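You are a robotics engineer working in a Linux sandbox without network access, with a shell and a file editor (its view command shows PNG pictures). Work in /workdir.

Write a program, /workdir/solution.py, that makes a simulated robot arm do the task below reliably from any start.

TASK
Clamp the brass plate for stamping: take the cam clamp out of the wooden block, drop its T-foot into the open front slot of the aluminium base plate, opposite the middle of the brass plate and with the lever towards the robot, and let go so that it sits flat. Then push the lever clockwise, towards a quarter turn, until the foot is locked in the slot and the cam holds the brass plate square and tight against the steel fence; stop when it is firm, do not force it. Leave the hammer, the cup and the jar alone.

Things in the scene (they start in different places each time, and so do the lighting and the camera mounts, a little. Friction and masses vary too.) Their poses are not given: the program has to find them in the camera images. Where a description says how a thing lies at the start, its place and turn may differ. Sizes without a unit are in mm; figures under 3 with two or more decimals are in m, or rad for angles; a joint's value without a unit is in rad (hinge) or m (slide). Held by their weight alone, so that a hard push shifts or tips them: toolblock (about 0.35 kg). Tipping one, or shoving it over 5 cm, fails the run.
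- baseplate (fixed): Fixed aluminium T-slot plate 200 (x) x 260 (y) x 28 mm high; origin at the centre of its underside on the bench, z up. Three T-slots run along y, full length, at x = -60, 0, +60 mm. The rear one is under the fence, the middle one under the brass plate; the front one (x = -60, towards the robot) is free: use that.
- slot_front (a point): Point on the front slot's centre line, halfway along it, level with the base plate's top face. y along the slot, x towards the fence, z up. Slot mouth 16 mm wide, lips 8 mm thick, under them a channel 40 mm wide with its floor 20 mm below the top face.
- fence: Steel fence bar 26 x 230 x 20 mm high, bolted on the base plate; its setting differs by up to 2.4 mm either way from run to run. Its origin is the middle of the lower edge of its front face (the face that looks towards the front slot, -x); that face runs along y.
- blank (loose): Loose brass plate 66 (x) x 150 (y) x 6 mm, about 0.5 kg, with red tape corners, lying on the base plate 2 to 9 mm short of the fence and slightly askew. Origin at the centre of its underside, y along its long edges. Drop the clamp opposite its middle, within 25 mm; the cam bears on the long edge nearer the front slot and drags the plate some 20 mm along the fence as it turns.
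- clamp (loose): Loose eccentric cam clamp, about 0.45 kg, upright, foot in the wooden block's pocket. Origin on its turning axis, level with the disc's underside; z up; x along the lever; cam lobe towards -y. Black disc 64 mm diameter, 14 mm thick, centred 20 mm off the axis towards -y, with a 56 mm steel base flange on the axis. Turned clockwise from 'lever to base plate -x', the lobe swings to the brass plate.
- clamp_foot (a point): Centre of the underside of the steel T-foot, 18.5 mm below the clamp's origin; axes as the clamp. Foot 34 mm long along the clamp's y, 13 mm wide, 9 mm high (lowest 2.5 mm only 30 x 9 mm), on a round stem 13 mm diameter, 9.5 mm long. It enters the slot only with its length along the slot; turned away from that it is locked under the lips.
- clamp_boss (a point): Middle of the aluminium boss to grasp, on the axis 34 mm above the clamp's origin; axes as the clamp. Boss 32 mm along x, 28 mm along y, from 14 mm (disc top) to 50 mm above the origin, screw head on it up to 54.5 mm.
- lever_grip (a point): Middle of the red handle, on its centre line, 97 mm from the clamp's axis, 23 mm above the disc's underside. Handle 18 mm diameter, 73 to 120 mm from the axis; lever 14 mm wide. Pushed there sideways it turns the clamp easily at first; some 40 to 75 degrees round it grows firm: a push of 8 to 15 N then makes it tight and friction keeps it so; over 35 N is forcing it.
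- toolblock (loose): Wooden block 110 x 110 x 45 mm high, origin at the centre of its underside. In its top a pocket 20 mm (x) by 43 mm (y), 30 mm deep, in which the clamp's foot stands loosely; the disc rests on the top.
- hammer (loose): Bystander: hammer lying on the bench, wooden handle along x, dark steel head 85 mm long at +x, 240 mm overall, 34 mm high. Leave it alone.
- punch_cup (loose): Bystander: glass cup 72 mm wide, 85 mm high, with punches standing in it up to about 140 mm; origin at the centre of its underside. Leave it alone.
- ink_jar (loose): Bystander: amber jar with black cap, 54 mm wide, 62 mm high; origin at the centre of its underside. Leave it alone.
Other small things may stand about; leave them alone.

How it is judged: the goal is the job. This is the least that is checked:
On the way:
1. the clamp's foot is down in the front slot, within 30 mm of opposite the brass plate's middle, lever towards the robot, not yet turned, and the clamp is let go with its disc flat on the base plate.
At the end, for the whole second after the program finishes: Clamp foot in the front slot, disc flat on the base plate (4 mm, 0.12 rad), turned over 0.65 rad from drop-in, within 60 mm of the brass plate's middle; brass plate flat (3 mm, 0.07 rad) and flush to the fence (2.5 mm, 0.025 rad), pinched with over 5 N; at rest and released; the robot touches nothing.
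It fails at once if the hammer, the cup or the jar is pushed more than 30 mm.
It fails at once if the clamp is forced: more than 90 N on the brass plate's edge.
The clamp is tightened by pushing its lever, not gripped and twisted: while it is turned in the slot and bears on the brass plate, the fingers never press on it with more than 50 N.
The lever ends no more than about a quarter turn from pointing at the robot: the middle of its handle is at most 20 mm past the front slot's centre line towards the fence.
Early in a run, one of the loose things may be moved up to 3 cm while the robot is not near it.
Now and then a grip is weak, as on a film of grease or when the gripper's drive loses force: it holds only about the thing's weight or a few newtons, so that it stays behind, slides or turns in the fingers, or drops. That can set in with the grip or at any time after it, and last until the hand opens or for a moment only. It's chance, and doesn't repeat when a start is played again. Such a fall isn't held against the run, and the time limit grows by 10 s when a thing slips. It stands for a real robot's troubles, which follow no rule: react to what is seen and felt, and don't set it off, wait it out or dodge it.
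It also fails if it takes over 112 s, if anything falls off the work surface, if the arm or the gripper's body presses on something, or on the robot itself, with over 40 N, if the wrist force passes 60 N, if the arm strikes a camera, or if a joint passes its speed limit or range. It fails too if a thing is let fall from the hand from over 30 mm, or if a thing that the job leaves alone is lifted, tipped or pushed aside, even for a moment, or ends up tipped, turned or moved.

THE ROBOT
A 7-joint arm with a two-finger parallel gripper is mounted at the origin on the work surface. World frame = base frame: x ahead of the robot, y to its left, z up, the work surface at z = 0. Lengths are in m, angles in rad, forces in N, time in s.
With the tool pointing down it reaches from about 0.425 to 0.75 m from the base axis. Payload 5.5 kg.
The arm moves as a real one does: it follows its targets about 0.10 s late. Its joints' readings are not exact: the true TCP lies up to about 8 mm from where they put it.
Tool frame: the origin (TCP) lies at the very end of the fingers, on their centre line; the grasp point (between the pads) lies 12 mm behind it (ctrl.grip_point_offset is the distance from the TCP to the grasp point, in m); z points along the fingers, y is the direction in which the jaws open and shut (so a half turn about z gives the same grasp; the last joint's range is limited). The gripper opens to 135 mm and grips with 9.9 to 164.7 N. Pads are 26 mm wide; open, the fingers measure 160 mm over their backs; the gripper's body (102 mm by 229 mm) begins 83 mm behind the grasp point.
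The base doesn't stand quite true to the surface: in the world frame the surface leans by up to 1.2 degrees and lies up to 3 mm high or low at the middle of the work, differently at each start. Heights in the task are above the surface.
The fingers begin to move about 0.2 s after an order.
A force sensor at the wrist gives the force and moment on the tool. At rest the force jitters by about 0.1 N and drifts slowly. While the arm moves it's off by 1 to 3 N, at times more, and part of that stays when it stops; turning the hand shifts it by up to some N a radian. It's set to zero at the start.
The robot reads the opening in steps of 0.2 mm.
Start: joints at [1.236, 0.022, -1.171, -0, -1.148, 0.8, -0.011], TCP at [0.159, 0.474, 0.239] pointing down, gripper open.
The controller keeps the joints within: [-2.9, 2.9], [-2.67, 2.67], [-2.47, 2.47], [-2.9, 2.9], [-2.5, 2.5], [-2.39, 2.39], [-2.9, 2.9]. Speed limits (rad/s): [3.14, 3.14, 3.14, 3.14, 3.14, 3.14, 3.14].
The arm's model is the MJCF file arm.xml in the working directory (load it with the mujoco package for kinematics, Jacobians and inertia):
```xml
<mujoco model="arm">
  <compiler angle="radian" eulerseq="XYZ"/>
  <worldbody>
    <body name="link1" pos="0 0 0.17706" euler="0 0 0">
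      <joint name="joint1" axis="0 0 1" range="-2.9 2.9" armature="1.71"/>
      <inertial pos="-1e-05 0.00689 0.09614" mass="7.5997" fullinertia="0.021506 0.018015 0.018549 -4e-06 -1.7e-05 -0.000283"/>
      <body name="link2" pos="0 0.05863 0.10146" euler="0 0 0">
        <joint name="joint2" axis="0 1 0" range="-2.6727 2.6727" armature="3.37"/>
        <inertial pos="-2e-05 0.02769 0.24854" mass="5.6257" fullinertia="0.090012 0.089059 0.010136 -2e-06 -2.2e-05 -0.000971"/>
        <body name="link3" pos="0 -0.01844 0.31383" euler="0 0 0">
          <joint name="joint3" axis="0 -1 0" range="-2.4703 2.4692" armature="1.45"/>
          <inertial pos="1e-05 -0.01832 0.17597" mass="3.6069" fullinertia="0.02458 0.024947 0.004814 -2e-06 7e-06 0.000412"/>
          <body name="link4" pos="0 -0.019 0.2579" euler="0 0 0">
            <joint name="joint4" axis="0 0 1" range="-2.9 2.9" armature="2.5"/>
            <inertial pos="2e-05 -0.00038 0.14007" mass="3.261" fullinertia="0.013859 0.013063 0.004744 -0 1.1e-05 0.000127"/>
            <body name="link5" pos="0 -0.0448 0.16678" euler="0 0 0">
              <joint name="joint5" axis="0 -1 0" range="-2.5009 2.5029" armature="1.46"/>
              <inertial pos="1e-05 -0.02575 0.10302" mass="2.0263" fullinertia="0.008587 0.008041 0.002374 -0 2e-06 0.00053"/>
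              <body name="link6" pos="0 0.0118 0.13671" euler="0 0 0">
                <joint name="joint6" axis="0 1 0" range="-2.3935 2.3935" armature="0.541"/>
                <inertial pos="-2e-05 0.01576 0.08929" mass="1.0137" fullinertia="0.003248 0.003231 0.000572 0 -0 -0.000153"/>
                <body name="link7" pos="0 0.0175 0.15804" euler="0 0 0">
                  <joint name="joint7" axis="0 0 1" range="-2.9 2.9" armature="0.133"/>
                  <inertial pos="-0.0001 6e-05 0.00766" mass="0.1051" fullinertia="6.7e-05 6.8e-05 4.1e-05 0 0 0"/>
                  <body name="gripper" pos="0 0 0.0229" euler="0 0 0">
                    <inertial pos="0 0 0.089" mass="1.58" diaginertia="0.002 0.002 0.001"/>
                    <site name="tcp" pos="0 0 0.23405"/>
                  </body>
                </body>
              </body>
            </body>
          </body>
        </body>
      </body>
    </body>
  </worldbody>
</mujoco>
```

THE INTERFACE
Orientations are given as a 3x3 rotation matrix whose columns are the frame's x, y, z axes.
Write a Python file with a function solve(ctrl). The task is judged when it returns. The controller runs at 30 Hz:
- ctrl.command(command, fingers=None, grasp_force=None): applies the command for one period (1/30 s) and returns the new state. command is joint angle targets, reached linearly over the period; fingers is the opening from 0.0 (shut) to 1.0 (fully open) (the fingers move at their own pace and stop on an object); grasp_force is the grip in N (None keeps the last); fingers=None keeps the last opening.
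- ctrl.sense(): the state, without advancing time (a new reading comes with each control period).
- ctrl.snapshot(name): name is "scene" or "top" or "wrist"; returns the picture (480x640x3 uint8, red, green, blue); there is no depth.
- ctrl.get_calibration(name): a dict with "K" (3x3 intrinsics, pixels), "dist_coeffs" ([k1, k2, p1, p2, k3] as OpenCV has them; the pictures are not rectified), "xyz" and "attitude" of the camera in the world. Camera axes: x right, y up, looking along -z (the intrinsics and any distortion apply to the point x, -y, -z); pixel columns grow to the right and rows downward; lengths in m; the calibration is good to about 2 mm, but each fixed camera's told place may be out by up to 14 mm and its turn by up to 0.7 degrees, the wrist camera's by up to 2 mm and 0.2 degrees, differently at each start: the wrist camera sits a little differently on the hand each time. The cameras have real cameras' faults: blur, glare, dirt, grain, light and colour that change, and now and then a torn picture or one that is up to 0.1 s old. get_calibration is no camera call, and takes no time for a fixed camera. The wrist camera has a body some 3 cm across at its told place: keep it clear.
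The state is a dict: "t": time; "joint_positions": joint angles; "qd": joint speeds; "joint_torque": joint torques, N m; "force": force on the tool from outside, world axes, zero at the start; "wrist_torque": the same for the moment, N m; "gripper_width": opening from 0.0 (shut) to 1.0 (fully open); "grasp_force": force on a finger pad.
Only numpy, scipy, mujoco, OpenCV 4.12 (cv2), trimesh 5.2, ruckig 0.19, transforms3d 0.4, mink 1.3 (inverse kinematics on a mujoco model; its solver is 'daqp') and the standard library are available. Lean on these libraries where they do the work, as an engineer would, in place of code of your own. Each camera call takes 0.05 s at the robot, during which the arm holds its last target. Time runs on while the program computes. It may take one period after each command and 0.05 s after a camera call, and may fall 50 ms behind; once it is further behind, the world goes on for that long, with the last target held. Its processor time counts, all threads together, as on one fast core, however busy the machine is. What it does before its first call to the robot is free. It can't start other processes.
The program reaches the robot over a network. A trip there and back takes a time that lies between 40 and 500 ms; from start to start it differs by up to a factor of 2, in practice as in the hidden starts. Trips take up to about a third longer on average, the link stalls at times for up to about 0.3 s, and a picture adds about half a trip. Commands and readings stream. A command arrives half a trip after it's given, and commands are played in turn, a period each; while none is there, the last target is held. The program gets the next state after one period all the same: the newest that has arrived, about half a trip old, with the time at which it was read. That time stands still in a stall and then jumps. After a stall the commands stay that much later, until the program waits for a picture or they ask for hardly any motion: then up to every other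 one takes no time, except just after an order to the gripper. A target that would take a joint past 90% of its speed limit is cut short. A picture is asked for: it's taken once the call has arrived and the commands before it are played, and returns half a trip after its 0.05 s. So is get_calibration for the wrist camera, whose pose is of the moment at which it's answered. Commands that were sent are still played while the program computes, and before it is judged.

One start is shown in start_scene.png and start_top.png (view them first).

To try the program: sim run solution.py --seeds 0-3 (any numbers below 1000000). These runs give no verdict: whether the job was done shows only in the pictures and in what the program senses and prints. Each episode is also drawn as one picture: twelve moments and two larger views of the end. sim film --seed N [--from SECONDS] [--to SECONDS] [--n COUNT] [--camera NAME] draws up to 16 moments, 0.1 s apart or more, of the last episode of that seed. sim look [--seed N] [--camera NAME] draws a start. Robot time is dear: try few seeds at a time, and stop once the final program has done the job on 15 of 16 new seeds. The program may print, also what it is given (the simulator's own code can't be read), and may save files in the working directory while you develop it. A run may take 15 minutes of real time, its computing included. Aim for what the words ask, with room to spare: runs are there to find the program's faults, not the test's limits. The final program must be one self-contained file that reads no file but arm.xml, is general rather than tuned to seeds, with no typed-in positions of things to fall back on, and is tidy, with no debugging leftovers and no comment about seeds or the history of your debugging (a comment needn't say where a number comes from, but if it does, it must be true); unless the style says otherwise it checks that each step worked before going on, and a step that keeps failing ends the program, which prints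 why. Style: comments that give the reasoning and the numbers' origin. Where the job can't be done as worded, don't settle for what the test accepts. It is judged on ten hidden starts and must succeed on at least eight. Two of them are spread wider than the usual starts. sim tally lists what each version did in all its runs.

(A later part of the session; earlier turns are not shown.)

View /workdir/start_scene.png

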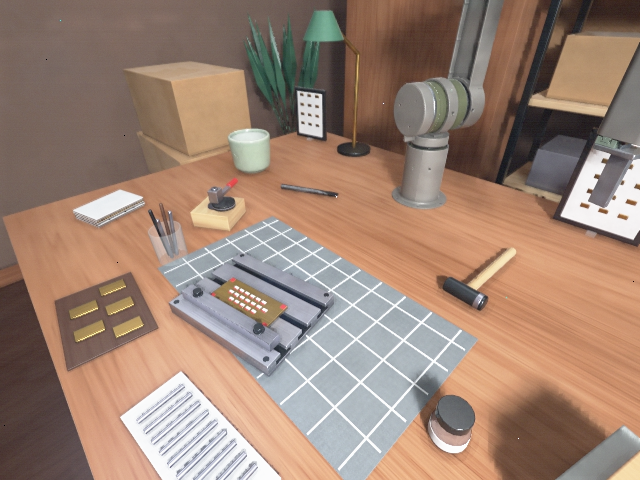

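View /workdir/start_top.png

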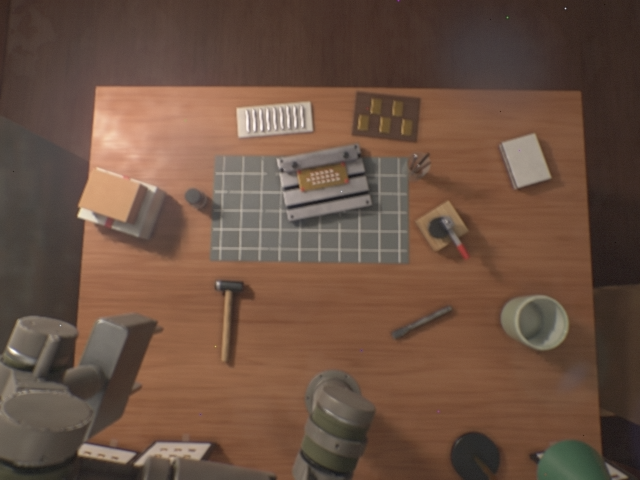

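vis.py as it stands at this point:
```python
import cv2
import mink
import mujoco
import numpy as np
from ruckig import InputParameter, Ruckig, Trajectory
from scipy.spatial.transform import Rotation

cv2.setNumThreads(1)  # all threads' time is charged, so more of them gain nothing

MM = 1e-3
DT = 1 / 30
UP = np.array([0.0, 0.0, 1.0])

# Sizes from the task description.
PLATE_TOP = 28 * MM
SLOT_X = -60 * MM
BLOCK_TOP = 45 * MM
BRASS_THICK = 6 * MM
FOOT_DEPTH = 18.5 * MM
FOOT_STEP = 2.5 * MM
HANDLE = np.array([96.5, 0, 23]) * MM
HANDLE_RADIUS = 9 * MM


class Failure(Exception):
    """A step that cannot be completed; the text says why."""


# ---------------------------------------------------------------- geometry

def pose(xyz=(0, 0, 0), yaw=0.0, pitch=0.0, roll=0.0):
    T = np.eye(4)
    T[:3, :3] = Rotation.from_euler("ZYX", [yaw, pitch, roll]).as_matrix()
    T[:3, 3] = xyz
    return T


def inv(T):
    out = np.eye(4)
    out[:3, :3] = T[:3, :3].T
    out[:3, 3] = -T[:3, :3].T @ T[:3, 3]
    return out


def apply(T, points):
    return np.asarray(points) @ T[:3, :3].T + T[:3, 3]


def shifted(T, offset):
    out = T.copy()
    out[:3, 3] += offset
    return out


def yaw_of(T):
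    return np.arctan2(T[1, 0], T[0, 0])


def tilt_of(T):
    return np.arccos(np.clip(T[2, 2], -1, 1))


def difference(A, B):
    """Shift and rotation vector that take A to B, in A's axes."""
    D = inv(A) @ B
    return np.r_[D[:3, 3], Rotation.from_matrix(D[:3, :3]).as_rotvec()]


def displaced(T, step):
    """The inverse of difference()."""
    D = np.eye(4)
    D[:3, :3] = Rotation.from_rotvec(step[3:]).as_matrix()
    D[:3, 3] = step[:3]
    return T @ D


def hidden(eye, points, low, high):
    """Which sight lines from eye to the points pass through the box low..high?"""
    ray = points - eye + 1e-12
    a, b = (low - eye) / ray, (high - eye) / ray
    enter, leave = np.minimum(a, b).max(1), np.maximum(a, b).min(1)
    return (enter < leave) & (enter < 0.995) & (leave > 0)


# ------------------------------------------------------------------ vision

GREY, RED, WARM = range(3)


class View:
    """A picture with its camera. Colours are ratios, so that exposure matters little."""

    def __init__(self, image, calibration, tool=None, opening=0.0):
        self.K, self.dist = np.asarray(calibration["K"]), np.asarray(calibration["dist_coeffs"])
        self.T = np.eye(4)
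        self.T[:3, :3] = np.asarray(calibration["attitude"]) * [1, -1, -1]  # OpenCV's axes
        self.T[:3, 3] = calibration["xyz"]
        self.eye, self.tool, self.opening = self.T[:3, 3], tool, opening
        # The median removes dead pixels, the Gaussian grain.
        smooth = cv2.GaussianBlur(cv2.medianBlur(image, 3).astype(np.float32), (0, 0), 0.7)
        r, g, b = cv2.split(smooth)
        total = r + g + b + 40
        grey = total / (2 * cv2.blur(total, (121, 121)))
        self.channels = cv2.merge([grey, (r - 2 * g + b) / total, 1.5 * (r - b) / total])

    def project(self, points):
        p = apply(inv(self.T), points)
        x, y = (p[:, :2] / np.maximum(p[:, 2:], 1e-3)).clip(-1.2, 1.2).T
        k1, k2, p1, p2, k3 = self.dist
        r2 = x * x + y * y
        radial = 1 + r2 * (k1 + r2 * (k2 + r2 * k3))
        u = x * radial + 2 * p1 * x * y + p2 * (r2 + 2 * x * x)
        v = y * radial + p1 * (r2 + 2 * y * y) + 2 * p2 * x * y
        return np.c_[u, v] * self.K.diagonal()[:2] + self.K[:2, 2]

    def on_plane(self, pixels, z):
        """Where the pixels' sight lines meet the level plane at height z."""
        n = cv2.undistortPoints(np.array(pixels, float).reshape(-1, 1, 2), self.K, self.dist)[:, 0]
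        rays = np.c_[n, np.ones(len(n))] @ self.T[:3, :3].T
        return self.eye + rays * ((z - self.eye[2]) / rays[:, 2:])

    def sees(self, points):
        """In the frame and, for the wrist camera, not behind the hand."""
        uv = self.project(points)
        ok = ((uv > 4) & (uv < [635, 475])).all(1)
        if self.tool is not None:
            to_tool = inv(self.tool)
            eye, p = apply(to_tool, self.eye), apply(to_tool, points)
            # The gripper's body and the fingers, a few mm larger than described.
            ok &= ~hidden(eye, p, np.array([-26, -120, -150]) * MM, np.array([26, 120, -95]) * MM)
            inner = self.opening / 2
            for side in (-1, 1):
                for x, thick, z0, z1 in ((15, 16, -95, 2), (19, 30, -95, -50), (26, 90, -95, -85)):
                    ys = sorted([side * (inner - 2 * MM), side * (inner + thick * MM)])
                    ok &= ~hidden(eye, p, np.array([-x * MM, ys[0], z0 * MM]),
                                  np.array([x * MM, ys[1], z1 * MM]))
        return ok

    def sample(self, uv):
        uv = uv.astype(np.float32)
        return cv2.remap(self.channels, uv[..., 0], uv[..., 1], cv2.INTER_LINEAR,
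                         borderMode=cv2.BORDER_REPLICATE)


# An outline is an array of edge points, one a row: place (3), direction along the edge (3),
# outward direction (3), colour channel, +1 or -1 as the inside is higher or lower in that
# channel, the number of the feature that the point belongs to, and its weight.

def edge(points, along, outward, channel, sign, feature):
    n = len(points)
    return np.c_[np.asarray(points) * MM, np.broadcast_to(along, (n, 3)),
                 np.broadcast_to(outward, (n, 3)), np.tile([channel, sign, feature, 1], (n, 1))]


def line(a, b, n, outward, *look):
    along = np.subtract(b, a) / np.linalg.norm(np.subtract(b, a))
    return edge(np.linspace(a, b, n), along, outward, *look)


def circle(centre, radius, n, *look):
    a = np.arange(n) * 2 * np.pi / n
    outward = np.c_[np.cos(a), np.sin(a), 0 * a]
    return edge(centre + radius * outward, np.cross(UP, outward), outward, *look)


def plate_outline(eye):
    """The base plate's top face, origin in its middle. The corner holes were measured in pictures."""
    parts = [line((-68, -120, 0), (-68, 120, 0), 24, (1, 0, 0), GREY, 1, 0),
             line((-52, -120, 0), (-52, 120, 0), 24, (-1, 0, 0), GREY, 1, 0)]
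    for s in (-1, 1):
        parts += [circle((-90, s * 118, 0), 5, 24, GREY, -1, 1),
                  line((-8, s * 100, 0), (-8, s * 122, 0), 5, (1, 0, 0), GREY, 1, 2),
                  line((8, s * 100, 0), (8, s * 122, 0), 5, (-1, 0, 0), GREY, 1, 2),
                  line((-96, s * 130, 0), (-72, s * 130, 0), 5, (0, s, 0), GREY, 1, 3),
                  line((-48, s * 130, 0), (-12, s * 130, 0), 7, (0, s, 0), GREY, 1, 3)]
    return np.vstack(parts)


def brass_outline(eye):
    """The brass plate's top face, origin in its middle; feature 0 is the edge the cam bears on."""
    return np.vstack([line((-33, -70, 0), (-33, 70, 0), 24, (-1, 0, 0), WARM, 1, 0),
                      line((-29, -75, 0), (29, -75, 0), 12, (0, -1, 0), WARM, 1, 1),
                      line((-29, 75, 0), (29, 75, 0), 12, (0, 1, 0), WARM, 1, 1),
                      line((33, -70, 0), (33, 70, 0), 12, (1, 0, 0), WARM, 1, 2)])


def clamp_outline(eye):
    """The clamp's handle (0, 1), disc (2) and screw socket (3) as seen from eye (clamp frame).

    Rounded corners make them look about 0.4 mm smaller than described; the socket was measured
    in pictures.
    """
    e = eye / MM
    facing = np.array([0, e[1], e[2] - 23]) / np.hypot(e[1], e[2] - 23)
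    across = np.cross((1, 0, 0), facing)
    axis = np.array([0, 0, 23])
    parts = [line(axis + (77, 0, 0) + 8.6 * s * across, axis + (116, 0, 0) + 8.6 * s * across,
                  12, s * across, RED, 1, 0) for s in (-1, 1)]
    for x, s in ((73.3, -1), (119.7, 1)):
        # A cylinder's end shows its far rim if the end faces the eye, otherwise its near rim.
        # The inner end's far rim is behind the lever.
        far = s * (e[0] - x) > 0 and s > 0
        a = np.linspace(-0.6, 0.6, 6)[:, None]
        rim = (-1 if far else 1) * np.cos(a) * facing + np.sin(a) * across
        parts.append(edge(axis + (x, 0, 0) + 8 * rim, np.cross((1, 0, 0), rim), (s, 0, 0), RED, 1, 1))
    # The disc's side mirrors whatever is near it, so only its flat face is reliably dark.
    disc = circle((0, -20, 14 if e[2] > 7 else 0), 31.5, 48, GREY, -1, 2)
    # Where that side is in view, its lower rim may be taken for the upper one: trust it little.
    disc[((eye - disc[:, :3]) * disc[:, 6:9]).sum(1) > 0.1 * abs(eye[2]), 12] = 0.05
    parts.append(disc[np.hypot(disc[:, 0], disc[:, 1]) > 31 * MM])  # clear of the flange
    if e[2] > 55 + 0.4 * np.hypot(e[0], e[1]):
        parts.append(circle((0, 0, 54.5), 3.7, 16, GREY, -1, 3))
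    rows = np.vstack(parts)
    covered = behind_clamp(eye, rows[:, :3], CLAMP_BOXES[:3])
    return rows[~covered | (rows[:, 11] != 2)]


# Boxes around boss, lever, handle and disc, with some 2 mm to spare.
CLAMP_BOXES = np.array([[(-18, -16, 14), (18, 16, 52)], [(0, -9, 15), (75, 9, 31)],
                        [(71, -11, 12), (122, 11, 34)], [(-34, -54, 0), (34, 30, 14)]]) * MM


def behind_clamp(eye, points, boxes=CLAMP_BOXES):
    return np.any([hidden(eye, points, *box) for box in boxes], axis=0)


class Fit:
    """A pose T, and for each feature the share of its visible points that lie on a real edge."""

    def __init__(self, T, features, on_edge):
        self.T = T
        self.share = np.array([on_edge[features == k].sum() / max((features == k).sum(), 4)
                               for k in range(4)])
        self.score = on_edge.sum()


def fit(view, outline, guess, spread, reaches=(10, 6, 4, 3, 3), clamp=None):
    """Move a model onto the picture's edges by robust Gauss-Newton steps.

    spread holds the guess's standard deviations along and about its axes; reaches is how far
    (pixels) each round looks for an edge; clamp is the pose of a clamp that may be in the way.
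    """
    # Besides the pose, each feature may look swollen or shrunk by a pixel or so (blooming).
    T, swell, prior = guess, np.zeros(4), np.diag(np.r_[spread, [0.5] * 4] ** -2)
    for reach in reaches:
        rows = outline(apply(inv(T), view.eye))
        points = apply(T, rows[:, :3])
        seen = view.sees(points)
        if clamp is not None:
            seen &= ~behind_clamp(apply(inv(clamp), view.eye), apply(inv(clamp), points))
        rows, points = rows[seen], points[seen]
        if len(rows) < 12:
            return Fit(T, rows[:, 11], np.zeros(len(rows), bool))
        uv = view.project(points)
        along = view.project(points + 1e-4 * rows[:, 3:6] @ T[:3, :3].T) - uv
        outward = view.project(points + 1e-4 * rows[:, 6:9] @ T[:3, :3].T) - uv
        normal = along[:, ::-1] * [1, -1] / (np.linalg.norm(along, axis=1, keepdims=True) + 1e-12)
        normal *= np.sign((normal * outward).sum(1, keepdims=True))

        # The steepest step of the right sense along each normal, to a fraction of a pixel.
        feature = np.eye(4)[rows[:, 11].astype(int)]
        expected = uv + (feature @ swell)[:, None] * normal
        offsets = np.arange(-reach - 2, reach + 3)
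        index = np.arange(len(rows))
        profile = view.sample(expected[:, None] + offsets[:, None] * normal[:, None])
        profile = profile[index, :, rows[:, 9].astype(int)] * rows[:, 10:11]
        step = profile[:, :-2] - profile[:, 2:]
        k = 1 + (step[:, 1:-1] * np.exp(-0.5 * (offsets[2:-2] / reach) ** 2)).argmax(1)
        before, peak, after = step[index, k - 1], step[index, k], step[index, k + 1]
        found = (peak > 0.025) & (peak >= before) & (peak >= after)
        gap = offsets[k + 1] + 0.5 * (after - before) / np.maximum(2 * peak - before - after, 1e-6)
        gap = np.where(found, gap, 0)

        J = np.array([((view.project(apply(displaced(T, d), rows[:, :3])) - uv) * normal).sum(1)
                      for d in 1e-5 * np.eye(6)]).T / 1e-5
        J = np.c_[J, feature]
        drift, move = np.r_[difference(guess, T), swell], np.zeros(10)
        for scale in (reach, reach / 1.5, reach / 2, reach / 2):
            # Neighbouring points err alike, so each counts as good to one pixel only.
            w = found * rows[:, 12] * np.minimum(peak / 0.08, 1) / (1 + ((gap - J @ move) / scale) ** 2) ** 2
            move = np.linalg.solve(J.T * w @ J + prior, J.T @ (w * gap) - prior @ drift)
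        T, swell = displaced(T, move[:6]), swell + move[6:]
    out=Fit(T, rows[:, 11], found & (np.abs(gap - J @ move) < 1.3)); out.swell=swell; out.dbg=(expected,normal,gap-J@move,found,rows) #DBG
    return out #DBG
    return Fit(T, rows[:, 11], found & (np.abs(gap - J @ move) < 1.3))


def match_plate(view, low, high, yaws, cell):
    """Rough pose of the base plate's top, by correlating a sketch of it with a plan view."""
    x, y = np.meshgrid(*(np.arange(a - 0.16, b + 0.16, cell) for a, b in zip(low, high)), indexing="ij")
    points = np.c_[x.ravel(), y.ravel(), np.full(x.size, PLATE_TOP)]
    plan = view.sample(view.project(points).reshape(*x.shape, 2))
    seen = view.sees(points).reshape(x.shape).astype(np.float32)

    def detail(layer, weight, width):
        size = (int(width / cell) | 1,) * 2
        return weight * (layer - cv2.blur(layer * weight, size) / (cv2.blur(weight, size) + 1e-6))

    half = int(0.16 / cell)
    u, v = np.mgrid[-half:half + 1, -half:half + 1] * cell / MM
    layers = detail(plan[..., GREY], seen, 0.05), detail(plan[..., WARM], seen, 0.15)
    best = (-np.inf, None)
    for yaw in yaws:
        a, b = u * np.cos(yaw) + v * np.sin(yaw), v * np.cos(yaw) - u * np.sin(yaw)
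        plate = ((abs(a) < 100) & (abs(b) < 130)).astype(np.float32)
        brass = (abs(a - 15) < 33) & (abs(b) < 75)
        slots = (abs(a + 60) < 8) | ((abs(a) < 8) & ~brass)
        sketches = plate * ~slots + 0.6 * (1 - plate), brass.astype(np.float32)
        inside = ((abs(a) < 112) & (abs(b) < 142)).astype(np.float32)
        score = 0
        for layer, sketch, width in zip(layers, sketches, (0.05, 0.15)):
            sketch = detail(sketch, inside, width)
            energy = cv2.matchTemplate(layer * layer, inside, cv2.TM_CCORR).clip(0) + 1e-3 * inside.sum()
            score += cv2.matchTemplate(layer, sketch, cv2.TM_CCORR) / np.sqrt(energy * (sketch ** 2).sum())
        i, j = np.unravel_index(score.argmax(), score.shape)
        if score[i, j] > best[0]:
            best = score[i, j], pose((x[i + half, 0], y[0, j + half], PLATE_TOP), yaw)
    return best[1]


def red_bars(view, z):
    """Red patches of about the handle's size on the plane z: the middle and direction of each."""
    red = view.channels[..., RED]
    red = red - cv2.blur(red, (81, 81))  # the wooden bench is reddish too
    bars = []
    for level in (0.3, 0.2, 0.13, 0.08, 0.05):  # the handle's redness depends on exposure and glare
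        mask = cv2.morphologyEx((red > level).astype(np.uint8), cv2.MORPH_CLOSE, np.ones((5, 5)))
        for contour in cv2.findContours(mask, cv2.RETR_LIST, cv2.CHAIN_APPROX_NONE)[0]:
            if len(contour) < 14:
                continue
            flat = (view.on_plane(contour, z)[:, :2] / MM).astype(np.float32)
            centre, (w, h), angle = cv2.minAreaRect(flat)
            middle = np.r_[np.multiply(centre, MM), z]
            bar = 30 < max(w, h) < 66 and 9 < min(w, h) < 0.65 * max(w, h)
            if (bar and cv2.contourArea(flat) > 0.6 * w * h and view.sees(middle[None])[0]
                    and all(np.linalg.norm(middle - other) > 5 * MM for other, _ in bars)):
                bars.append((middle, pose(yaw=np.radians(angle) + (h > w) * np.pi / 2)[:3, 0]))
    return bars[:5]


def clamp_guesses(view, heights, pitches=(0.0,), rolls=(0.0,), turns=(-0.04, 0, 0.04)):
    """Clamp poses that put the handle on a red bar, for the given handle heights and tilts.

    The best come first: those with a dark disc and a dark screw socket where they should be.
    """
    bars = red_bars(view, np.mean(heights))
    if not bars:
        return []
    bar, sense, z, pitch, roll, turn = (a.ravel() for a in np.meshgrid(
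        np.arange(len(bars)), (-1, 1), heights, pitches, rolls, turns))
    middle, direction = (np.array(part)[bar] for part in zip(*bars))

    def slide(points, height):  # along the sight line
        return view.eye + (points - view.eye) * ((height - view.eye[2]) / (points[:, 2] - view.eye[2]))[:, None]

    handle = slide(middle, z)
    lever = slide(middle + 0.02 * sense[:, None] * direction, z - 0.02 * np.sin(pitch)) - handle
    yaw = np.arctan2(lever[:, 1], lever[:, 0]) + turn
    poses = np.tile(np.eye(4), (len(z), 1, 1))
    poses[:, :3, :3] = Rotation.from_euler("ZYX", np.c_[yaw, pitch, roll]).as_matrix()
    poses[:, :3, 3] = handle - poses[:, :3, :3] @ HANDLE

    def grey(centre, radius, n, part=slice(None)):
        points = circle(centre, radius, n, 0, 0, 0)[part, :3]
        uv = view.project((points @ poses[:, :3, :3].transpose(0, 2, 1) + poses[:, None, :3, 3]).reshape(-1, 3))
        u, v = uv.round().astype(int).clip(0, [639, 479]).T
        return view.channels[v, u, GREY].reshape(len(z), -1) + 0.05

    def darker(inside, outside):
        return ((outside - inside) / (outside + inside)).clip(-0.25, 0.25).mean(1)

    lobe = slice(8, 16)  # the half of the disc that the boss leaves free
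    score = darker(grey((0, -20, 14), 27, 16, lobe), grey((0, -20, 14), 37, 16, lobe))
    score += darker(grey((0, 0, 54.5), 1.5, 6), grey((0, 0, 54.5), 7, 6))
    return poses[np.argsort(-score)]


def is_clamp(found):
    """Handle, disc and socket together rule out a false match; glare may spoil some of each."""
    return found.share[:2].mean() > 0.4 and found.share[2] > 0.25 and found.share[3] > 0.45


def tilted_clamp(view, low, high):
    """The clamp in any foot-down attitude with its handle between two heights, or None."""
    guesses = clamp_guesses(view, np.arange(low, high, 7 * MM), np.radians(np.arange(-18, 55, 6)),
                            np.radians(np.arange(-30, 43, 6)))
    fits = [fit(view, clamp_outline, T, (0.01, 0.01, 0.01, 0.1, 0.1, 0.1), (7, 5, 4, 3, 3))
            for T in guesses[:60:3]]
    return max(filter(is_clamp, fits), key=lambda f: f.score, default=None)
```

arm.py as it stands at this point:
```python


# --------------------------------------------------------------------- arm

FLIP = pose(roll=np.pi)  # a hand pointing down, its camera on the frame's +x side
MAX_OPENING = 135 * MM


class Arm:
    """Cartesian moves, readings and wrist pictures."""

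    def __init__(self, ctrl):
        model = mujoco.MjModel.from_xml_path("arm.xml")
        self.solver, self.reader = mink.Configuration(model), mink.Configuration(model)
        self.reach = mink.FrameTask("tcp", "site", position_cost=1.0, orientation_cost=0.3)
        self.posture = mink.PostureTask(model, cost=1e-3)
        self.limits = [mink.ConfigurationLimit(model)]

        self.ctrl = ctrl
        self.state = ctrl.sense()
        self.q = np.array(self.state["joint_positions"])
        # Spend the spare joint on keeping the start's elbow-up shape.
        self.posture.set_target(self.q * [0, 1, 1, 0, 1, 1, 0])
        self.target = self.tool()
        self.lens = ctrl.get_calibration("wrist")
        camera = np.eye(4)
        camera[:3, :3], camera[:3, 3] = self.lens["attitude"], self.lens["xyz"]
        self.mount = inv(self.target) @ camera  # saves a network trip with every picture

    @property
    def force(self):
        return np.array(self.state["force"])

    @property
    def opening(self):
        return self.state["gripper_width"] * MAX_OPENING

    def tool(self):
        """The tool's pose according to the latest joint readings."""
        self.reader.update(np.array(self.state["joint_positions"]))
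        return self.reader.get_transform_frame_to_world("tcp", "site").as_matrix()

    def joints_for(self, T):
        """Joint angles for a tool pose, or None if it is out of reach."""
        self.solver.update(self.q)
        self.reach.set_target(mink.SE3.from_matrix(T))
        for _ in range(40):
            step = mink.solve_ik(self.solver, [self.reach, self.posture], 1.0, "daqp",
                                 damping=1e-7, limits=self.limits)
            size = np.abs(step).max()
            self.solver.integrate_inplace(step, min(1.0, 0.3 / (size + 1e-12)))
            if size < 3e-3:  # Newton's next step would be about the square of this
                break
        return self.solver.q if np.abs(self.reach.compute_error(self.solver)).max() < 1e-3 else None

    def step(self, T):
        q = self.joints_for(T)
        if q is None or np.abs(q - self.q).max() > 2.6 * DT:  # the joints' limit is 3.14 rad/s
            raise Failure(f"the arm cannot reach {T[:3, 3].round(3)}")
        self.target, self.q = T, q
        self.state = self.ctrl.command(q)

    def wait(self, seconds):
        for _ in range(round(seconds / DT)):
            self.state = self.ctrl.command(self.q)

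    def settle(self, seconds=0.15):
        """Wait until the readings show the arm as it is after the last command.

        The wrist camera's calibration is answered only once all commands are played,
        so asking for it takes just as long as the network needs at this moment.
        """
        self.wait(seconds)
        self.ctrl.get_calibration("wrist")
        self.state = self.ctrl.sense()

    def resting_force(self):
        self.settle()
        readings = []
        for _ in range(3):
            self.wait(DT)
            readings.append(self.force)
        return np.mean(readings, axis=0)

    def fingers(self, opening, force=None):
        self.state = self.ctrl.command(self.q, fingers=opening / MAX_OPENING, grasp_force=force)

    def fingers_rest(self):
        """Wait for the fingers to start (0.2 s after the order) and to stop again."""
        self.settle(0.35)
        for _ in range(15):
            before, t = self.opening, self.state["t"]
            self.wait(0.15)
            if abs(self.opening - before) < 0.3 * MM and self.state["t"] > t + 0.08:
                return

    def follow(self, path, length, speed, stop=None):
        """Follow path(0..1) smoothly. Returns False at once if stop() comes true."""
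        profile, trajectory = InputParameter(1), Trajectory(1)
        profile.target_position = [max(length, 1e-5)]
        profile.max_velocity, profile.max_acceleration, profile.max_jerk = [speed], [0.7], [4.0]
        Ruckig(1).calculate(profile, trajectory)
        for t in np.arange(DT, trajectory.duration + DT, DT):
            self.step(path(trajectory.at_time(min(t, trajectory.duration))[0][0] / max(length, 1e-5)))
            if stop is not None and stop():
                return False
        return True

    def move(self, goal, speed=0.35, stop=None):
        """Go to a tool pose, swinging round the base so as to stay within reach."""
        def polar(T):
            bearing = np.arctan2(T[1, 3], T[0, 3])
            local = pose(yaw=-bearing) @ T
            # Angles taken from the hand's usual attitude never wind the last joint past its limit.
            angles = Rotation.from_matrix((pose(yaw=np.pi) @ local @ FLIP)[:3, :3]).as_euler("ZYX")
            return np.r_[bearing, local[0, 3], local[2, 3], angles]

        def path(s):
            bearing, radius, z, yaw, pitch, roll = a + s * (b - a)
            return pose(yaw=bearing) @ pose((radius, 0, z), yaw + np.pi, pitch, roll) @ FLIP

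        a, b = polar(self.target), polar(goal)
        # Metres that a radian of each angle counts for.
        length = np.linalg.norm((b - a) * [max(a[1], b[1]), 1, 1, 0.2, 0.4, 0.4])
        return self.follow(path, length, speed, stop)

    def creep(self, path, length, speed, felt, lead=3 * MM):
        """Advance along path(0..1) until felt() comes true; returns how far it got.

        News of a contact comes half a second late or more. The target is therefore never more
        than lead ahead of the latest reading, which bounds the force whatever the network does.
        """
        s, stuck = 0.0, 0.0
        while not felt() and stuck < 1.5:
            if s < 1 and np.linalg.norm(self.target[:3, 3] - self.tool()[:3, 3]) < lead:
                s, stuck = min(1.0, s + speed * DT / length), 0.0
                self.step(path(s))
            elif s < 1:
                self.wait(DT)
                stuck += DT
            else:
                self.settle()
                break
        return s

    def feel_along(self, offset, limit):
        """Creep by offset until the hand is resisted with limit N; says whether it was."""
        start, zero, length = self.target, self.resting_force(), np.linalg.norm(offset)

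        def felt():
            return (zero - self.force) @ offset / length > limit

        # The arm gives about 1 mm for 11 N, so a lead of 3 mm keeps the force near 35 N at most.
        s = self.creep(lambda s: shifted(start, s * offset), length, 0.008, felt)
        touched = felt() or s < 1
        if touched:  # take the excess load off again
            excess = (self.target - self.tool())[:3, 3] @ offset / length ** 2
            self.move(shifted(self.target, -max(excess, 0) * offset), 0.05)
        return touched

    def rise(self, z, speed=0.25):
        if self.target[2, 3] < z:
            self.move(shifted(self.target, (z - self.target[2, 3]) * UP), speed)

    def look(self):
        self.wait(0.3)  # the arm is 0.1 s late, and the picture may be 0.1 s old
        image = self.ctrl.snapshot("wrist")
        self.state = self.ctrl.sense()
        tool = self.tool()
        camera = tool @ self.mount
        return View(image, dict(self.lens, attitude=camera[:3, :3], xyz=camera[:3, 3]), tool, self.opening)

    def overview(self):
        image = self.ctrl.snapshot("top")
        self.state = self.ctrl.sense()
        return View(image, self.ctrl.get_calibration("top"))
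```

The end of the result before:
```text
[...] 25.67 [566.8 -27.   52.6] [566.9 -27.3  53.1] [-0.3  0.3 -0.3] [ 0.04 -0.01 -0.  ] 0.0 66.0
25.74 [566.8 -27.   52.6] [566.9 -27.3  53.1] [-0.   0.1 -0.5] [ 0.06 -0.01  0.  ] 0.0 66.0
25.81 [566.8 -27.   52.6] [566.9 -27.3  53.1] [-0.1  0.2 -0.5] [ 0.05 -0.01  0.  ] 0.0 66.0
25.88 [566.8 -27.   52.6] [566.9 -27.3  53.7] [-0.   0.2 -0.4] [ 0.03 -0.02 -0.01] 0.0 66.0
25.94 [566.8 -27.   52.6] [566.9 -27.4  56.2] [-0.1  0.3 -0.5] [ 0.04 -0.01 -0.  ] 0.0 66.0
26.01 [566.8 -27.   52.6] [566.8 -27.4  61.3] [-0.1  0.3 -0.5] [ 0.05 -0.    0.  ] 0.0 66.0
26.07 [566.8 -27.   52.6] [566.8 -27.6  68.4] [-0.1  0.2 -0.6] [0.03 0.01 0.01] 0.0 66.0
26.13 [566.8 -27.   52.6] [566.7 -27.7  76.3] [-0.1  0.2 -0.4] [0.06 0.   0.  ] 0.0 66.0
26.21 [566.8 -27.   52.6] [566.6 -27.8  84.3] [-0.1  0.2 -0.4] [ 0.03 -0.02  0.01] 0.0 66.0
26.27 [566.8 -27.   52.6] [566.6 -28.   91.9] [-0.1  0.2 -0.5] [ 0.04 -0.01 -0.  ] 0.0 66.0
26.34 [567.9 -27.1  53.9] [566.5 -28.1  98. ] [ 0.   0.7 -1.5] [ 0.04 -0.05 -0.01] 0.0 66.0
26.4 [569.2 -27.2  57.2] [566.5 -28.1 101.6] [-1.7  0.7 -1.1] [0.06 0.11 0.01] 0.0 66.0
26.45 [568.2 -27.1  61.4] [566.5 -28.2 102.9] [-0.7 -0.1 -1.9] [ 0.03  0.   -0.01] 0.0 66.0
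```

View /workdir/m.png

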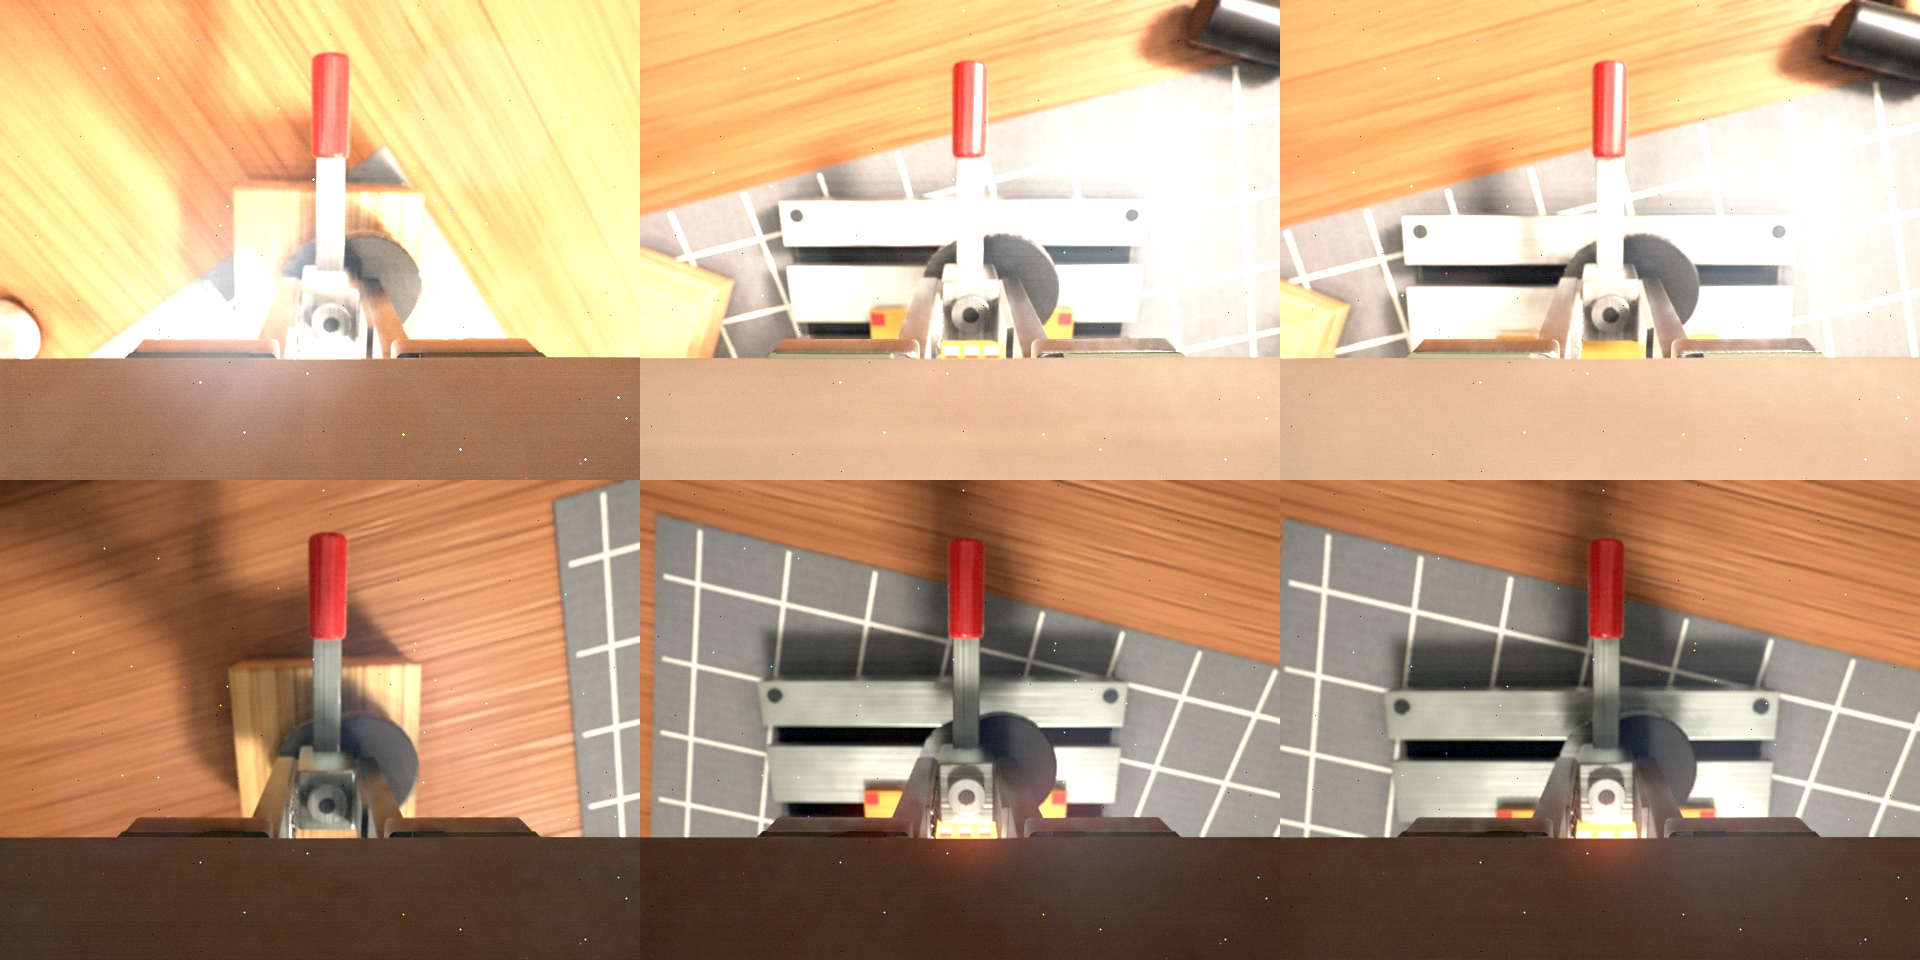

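```bash
cd /workdir; python - <<'E'
s=open('vis.py').read()
s=s.replace("line((-33, -70, 0), (-33, 70, 0), 24,","line((-33, -72, 0), (-33, 72, 0), 40,").replace("(-29, -75, 0), (29, -75, 0), 12","(-30, -75, 0), (30, -75, 0), 24").replace("(-29, 75, 0), (29, 75, 0), 12","(-30, 75, 0), (30, 75, 0), 24").replace("len(rows) < 12","len(rows) < 8")
open('vis.py','w').write(s)
s=open('arm.py').read()
s=s.replace("""        if touched:  # take the excess load off again
            excess = (self.target - self.tool())[:3, 3] @ offset / length ** 2
            self.move(shifted(self.target, -max(excess, 0) * offset), 0.05)""","""        if touched:  # unload: friction in the joints holds the force until the target is well back
            excess = (self.target - self.tool())[:3, 3] @ offset / length + 2 * MM
            self.move(shifted(self.target, -excess * offset / length), 0.05)""")
open('arm.py','w').write(s)
E
cat vis.py arm.py job.py rec.py > dev.py; sim run dev.py --seeds 4-9 > o.txt; grep -v -E '^ +(plate|push|flat)' o.txt | cut -c1-150
```

```text
seed 4: ran (55.84 s, 1.57 s of it while the program computed)
  peaks (forces smoothed over 0.04 s; joint_speed as a share of its limit): {'wrist_N': 32.57, 'joint_speed': 0.47}
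  printed:
            brass [12.5 14.6  6. ] [ 1.2 -0.   0. ] [0.975 0.75  1.    0.   ]
            held [  0.3  -0.  -22.5] [-0.   0.1  0.3] [0.958 0.917 0.312 1.   ] 44.935356974601746 [-0.59  -0.218  0.903]
            held [  0.2   0.2 -22.3] [-0.1  0.2  0.6] [0.958 0.833 0.438 1.   ] 44.90726351737976 [ 0.318  0.535 -4.467]
            held [  0.1   0.1 -21.6] [-0.3  0.7  0.6] [0.833 0.917 0.438 1.   ] 44.90662157535553 [ 0.301  0.698 -4.729]
            brass [ 26.8 -50.    6. ] [ 1.1  0.  -0. ] [0.929 0.    0.    0.   ]
            held [ -0.    0.2 -21.2] [-0.4  1.1  0.6] [0.792 0.917 0.438 1.   ] 44.90618705749512 [ 0.364  0.915 -4.737]
            held [ -0.2   0.3 -21.3] [-0.5  1.4  0.7] [0.875 0.917 0.125 1.   ] 44.9799245595932 [-8.209  4.665 31.402]
            down True [-0.1 -0.1  0.5] [-0.1  0.5  0.1] [-8.209  4.665 31.402]
            brass [12.2 14.7  6. ] [ 1.4 -0.   0. ] [0.975 0.625 0.917 0.   ]
            offset [ 0.3 -0.2 -0.3] [ 0.1  0.3 -0. ]
     32.3 s  the clamp is seated and let go
     50.7 s  pushed the lever with 12.2 N
            brass [19.1 10.2  6. ] [ 0.2 -0.   0. ] [0.897 0.688 0.25  0.   ]
     54.2 s  lever turned 56 degrees, clamp 22 mm from the brass plate's middle, brass plate 0.2 degrees off square
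            offset [  1.9 -21.7   1.1] [-55.8   0.5  -0.2]
     54.2 s  done
    rec 44111
seed 5: ran (53.23 s, 1.51 s of it while the program computed)
  peaks (forces smoothed over 0.04 s; joint_speed as a share of its limit): {'wrist_N': 36.07, 'joint_speed': 0.39}
  printed:
            brass [11.1 -5.7  6. ] [-1.6 -0.   0. ] [0.875 0.917 0.167 0.   ]
            held [  0.3  -0.7 -22.4] [0.  0.  0.1] [0.875 0.833 0.125 0.812] 44.881306886672974 [ 0.035 -1.286  2.779]
            held [  0.3  -0.7 -22.3] [0.1 0.1 0.1] [0.875 0.917 0.25  0.938] 44.83774960041046 [ 0.579 -0.423 -3.336]
            held [  0.2  -0.6 -22.3] [0.  0.2 0.3] [0.958 0.833 0.312 0.938] 44.83984887599945 [ 0.727 -0.569 -3.581]
            brass [22.3 50.   6. ] [-4.  0.  0.] [0.8 0.  0.  0. ]
            held [  0.2  -0.5 -22.2] [-0.   0.3  0.4] [0.875 1.    0.312 0.938] 44.837209582328796 [ 0.608 -0.288 -3.49 ]
            held [  0.2  -0.6 -22. ] [0.1 0.5 0.4] [0.875 0.917 0.375 1.   ] 44.89751100540161 [-7.725 -0.539 35.003]
            down True [ 0.2 -1.4 -0.7] [ 0.   0.1 -0.1] [-7.725 -0.539 35.003]
            brass [10.4 -5.7  6. ] [-1.6 -0.   0. ] [0.9   0.896 0.    0.   ]
            offset [ 0.4 -1.4 -1.3] [-0.  -0.1  0. ]
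     32.6 s  the clamp is seated and let go
     47.9 s  pushed the lever with 10.1 N
            brass [15.4 -7.8  6. ] [ 0.1 -0.   0. ] [0.857 0.917 0.833 0.   ]
     51.3 s  lever turned 45 degrees, clamp 16 mm from the brass plate's middle, brass plate 0.1 degrees off square
            offset [  1.7 -15.6  -0.6] [-44.7   0.2   0.1]
     51.3 s  done
    rec 33026
seed 6: ran (55.9 s, 1.01 s of it while the program computed)
  peaks (forces smoothed over 0.04 s; joint_speed as a share of its limit): {'wrist_N': 27.78, 'joint_speed': 0.5}
  printed:
            brass [13.5  8.1  6. ] [ 0.6 -0.  -0. ] [0.95  0.708 0.25  0.   ]
            held [  0.5  -0.9 -21.9] [ 0.2  0.2 -0.1] [0.958 0.917 0.688 1.   ] 44.98823583126068 [ 0.253 -1.439  0.67 ]
            held [  0.4  -1.  -21.8] [ 0.2  0.4 -0.2] [0.958 0.833 0.625 1.   ] 44.988577365875244 [ 0.014 -1.166 -4.051]
            held [  0.2  -0.8 -21.2] [ 0.1  0.8 -0.2] [0.958 1.    0.812 1.   ] 44.987486600875854 [-0.019 -0.675 -4.049]
            brass [ 13.  -17.7   6. ] [-0.1 -0.  -0. ] [0.  0.4 0.  0. ]
            held [  0.1  -0.8 -20.9] [ 0.1  1.1 -0.1] [0.792 1.    0.5   1.   ] 44.987388253211975 [-0.133 -0.399 -3.909]
            held [ -0.2  -0.6 -21.3] [-0.1  1.6 -0.1] [0.958 0.75  0.25  1.   ] 45.07823646068573 [-5.879 -7.224 26.313]
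            down True [-0.   0.9  0.3] [-0.2  0.6  0. ] [-5.879 -7.224 26.313]
            brass [13.1  8.3  6. ] [ 0.6 -0.   0. ] [0.85  0.729 0.167 0.   ]
            offset [-0.3  0.8 -0.4] [-0.2  0.4 -0.2]
     31.6 s  the clamp is seated and let go
     50.9 s  pushed the lever with 10.0 N
            brass [20.2  3.7  6. ] [-0. -0. -0.] [0.852 0.75  0.25  0.   ]
     54.3 s  lever turned 67 degrees, clamp 22 mm from the brass plate's middle, brass plate 0.0 degrees off square
            offset [  2.  -22.3   1.5] [-66.7  -0.   -0.2]
     54.3 s  done
    rec 37381
seed 7: ran (48.73 s, 1.27 s of it while the program computed)
  peaks (forces smoothed over 0.04 s; joint_speed as a share of its limit): {'wrist_N': 24.12, 'joint_speed': 0.41}
  printed:
            brass [ 13.7 -25.2   6. ] [ 0.9 -0.  -0. ] [0.975 0.729 0.667 0.   ]
            held [  0.1   0.4 -22.2] [0.  0.5 0.1] [0.875 1.    0.312 1.   ] 45.00000536441803 [-0.836 -1.983 -0.321]
            held [ -0.1   0.6 -22. ] [-0.1  0.9  0.2] [0.875 0.917 0.312 1.   ] 44.991307854652405 [ 0.02  -0.537 -3.934]
            held [ -0.4   0.6 -21.4] [-0.2  1.4  0.2] [1.    0.917 0.562 1.   ] 44.991116523742676 [-0.08  -0.928 -4.369]
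            brass [ 13.  -53.3   6. ] [ 0.  0. -0.] [0.  0.2 0.  0. ]
            held [ -0.5   0.6 -20.9] [-0.2  1.9  0.3] [0.917 0.917 0.438 1.   ] 44.992196559906006 [-0.254 -0.562 -4.094]
            held [ -1.1   0.8 -21.6] [-0.2  2.6  0.4] [0.833 0.917 0.438 1.   ] 44.99979257583618 [-6.748 -0.776 22.865]
            down True [-0.1  0.4  0.4] [-0.   0.7  0.1] [-6.748 -0.776 22.865]
            brass [ 13.3 -25.2   6. ] [ 0.8 -0.  -0. ] [0.975 0.708 0.5   0.   ]
            offset [0.6 0.2 0.7] [-0.2  0.3  0. ]
     29.1 s  the clamp is seated and let go
     43.9 s  pushed the lever with 10.8 N
            brass [ 17. -27.   6.] [-0.1 -0.  -0. ] [0.964 0.729 0.    0.   ]
     47.1 s  lever turned 50 degrees, clamp 13 mm from the brass plate's middle, brass plate 0.1 degrees off square
            offset [  2.  -13.5   1.3] [-49.6   0.4  -0.1]
     47.1 s  done
    rec 97773
seed 8: ran (59.47 s, 1.16 s of it while the program computed)
  peaks (forces smoothed over 0.04 s; joint_speed as a share of its limit): {'wrist_N': 28.21, 'joint_speed': 0.5}
  printed:
            brass [12.7 -3.5  6. ] [-1.2 -0.   0. ] [0.975 0.646 0.583 0.   ]
            held [  0.8   0.5 -22.2] [0.1 0.3 0.2] [0.958 0.917 0.353 1.   ] 44.83137309551239 [1.102 5.194 5.282]
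            held [  0.6   0.7 -21.8] [0.1 0.8 0.3] [1.    0.917 0.588 1.   ] 44.8067843914032 [-0.061  1.47  -3.953]
            held [  0.4   0.8 -21.6] [0.1 1.1 0.5] [1.    0.917 0.438 1.   ] 44.80924665927887 [-0.401  1.078 -3.832]
            brass [ 20.6 -50.    6. ] [ 0.5  0.  -0. ] [1. 0. 0. 0.]
            held [  0.4   0.9 -21.2] [0.  1.4 0.6] [1.    0.833 0.312 1.   ] 44.80893552303314 [-0.312  0.981 -3.925]
            held [  0.1   1.2 -21.8] [-0.3  1.6  0.9] [1.    1.    0.312 1.   ] 44.96487200260162 [-7.243 -1.787 27.299]
            down True [-0.6  0.9  0.2] [-0.5  0.3  0.3] [-7.243 -1.787 27.299]
            brass [12.2 -3.5  6. ] [-1.2 -0.   0. ] [1.    0.667 0.5   0.   ]
            offset [-0.1  0.6  1. ] [-0.7  0.1  0.1]
     33.9 s  the clamp is seated and let go
     54.2 s  pushed the lever with 11.9 N
            brass [20.  -8.2  6. ] [ 0.1 -0.  -0. ] [0.964 0.708 0.083 0.   ]
     57.7 s  lever turned 64 degrees, clamp 25 mm from the brass plate's middle, brass plate 0.1 degrees off square
            offset [  1.3 -25.   -0.8] [-64.    0.5  -0.1]
     57.7 s  done
    rec 80216
seed 9: ran (51.85 s, 1.09 s of it while the program computed)
  peaks (forces smoothed over 0.04 s; joint_speed as a share of its limit): {'wrist_N': 31.74, 'joint_speed': 0.48}
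  printed:
            brass [13.7 17.3  6. ] [-1.7 -0.  -0. ] [0.925 0.75  1.    0.   ]
            held [  0.   -1.1 -22.1] [0.2 0.5 0.1] [0.833 0.917 0.375 1.   ] 44.947532415390015 [-2.796 -2.603 -0.686]
            held [ -0.1  -1.  -21.6] [0.1 0.9 0.1] [0.958 1.    0.5   1.   ] 44.91659224033356 [-0.946 -1.234 -5.074]
            held [ -0.4  -0.9 -21.6] [0.  1.1 0.2] [0.958 0.917 0.125 1.   ] 44.91576611995697 [-0.577 -0.563 -4.758]
            brass [ 13.  -53.5   6. ] [ 0.1  0.  -0. ] [0.   0.75 0.   0.  ]
            held [ -0.4  -0.9 -21.5] [-0.   1.3  0.2] [0.958 0.833 0.062 0.938] 44.916279315948486 [-0.566 -0.648 -4.791]
            held [ -0.5  -1.1 -21.5] [0.1 1.5 0.1] [0.708 0.833 0.25  1.   ] 44.98872220516205 [-9.112  1.407 30.238]
            down True [-0.1 -0.3 -0.6] [ 0.   0.2 -0.1] [-9.112  1.407 30.238]
            brass [13.3 17.3  6. ] [-1.7 -0.   0. ] [0.975 0.708 0.667 0.   ]
            offset [ 0.2 -0.4 -1. ] [ 0.1  0.  -0. ]
     30.1 s  the clamp is seated and let go
     46.9 s  pushed the lever with 9.9 N
            brass [17.4 12.8  6. ] [0.1 0.  0. ] [0.852 0.729 0.333 0.   ]
     50.2 s  lever turned 59 degrees, clamp 20 mm from the brass plate's middle, brass plate 0.1 degrees off square
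            offset [  1.4 -20.4  -0.2] [-59.3   0.4   0.1]
     50.2 s  done
    rec 46332
seed 4 drawn, picture: /workdir/pics/film_17_4.png
seed 5 drawn, picture: /workdir/pics/film_17_5.png
seed 6 drawn, picture: /workdir/pics/film_17_6.png
seed 7 drawn, picture: /workdir/pics/film_17_7.png
seed 8 drawn, picture: /workdir/pics/film_17_8.png
seed 9 drawn, picture: /workdir/pics/film_17_9.png
6 run
```

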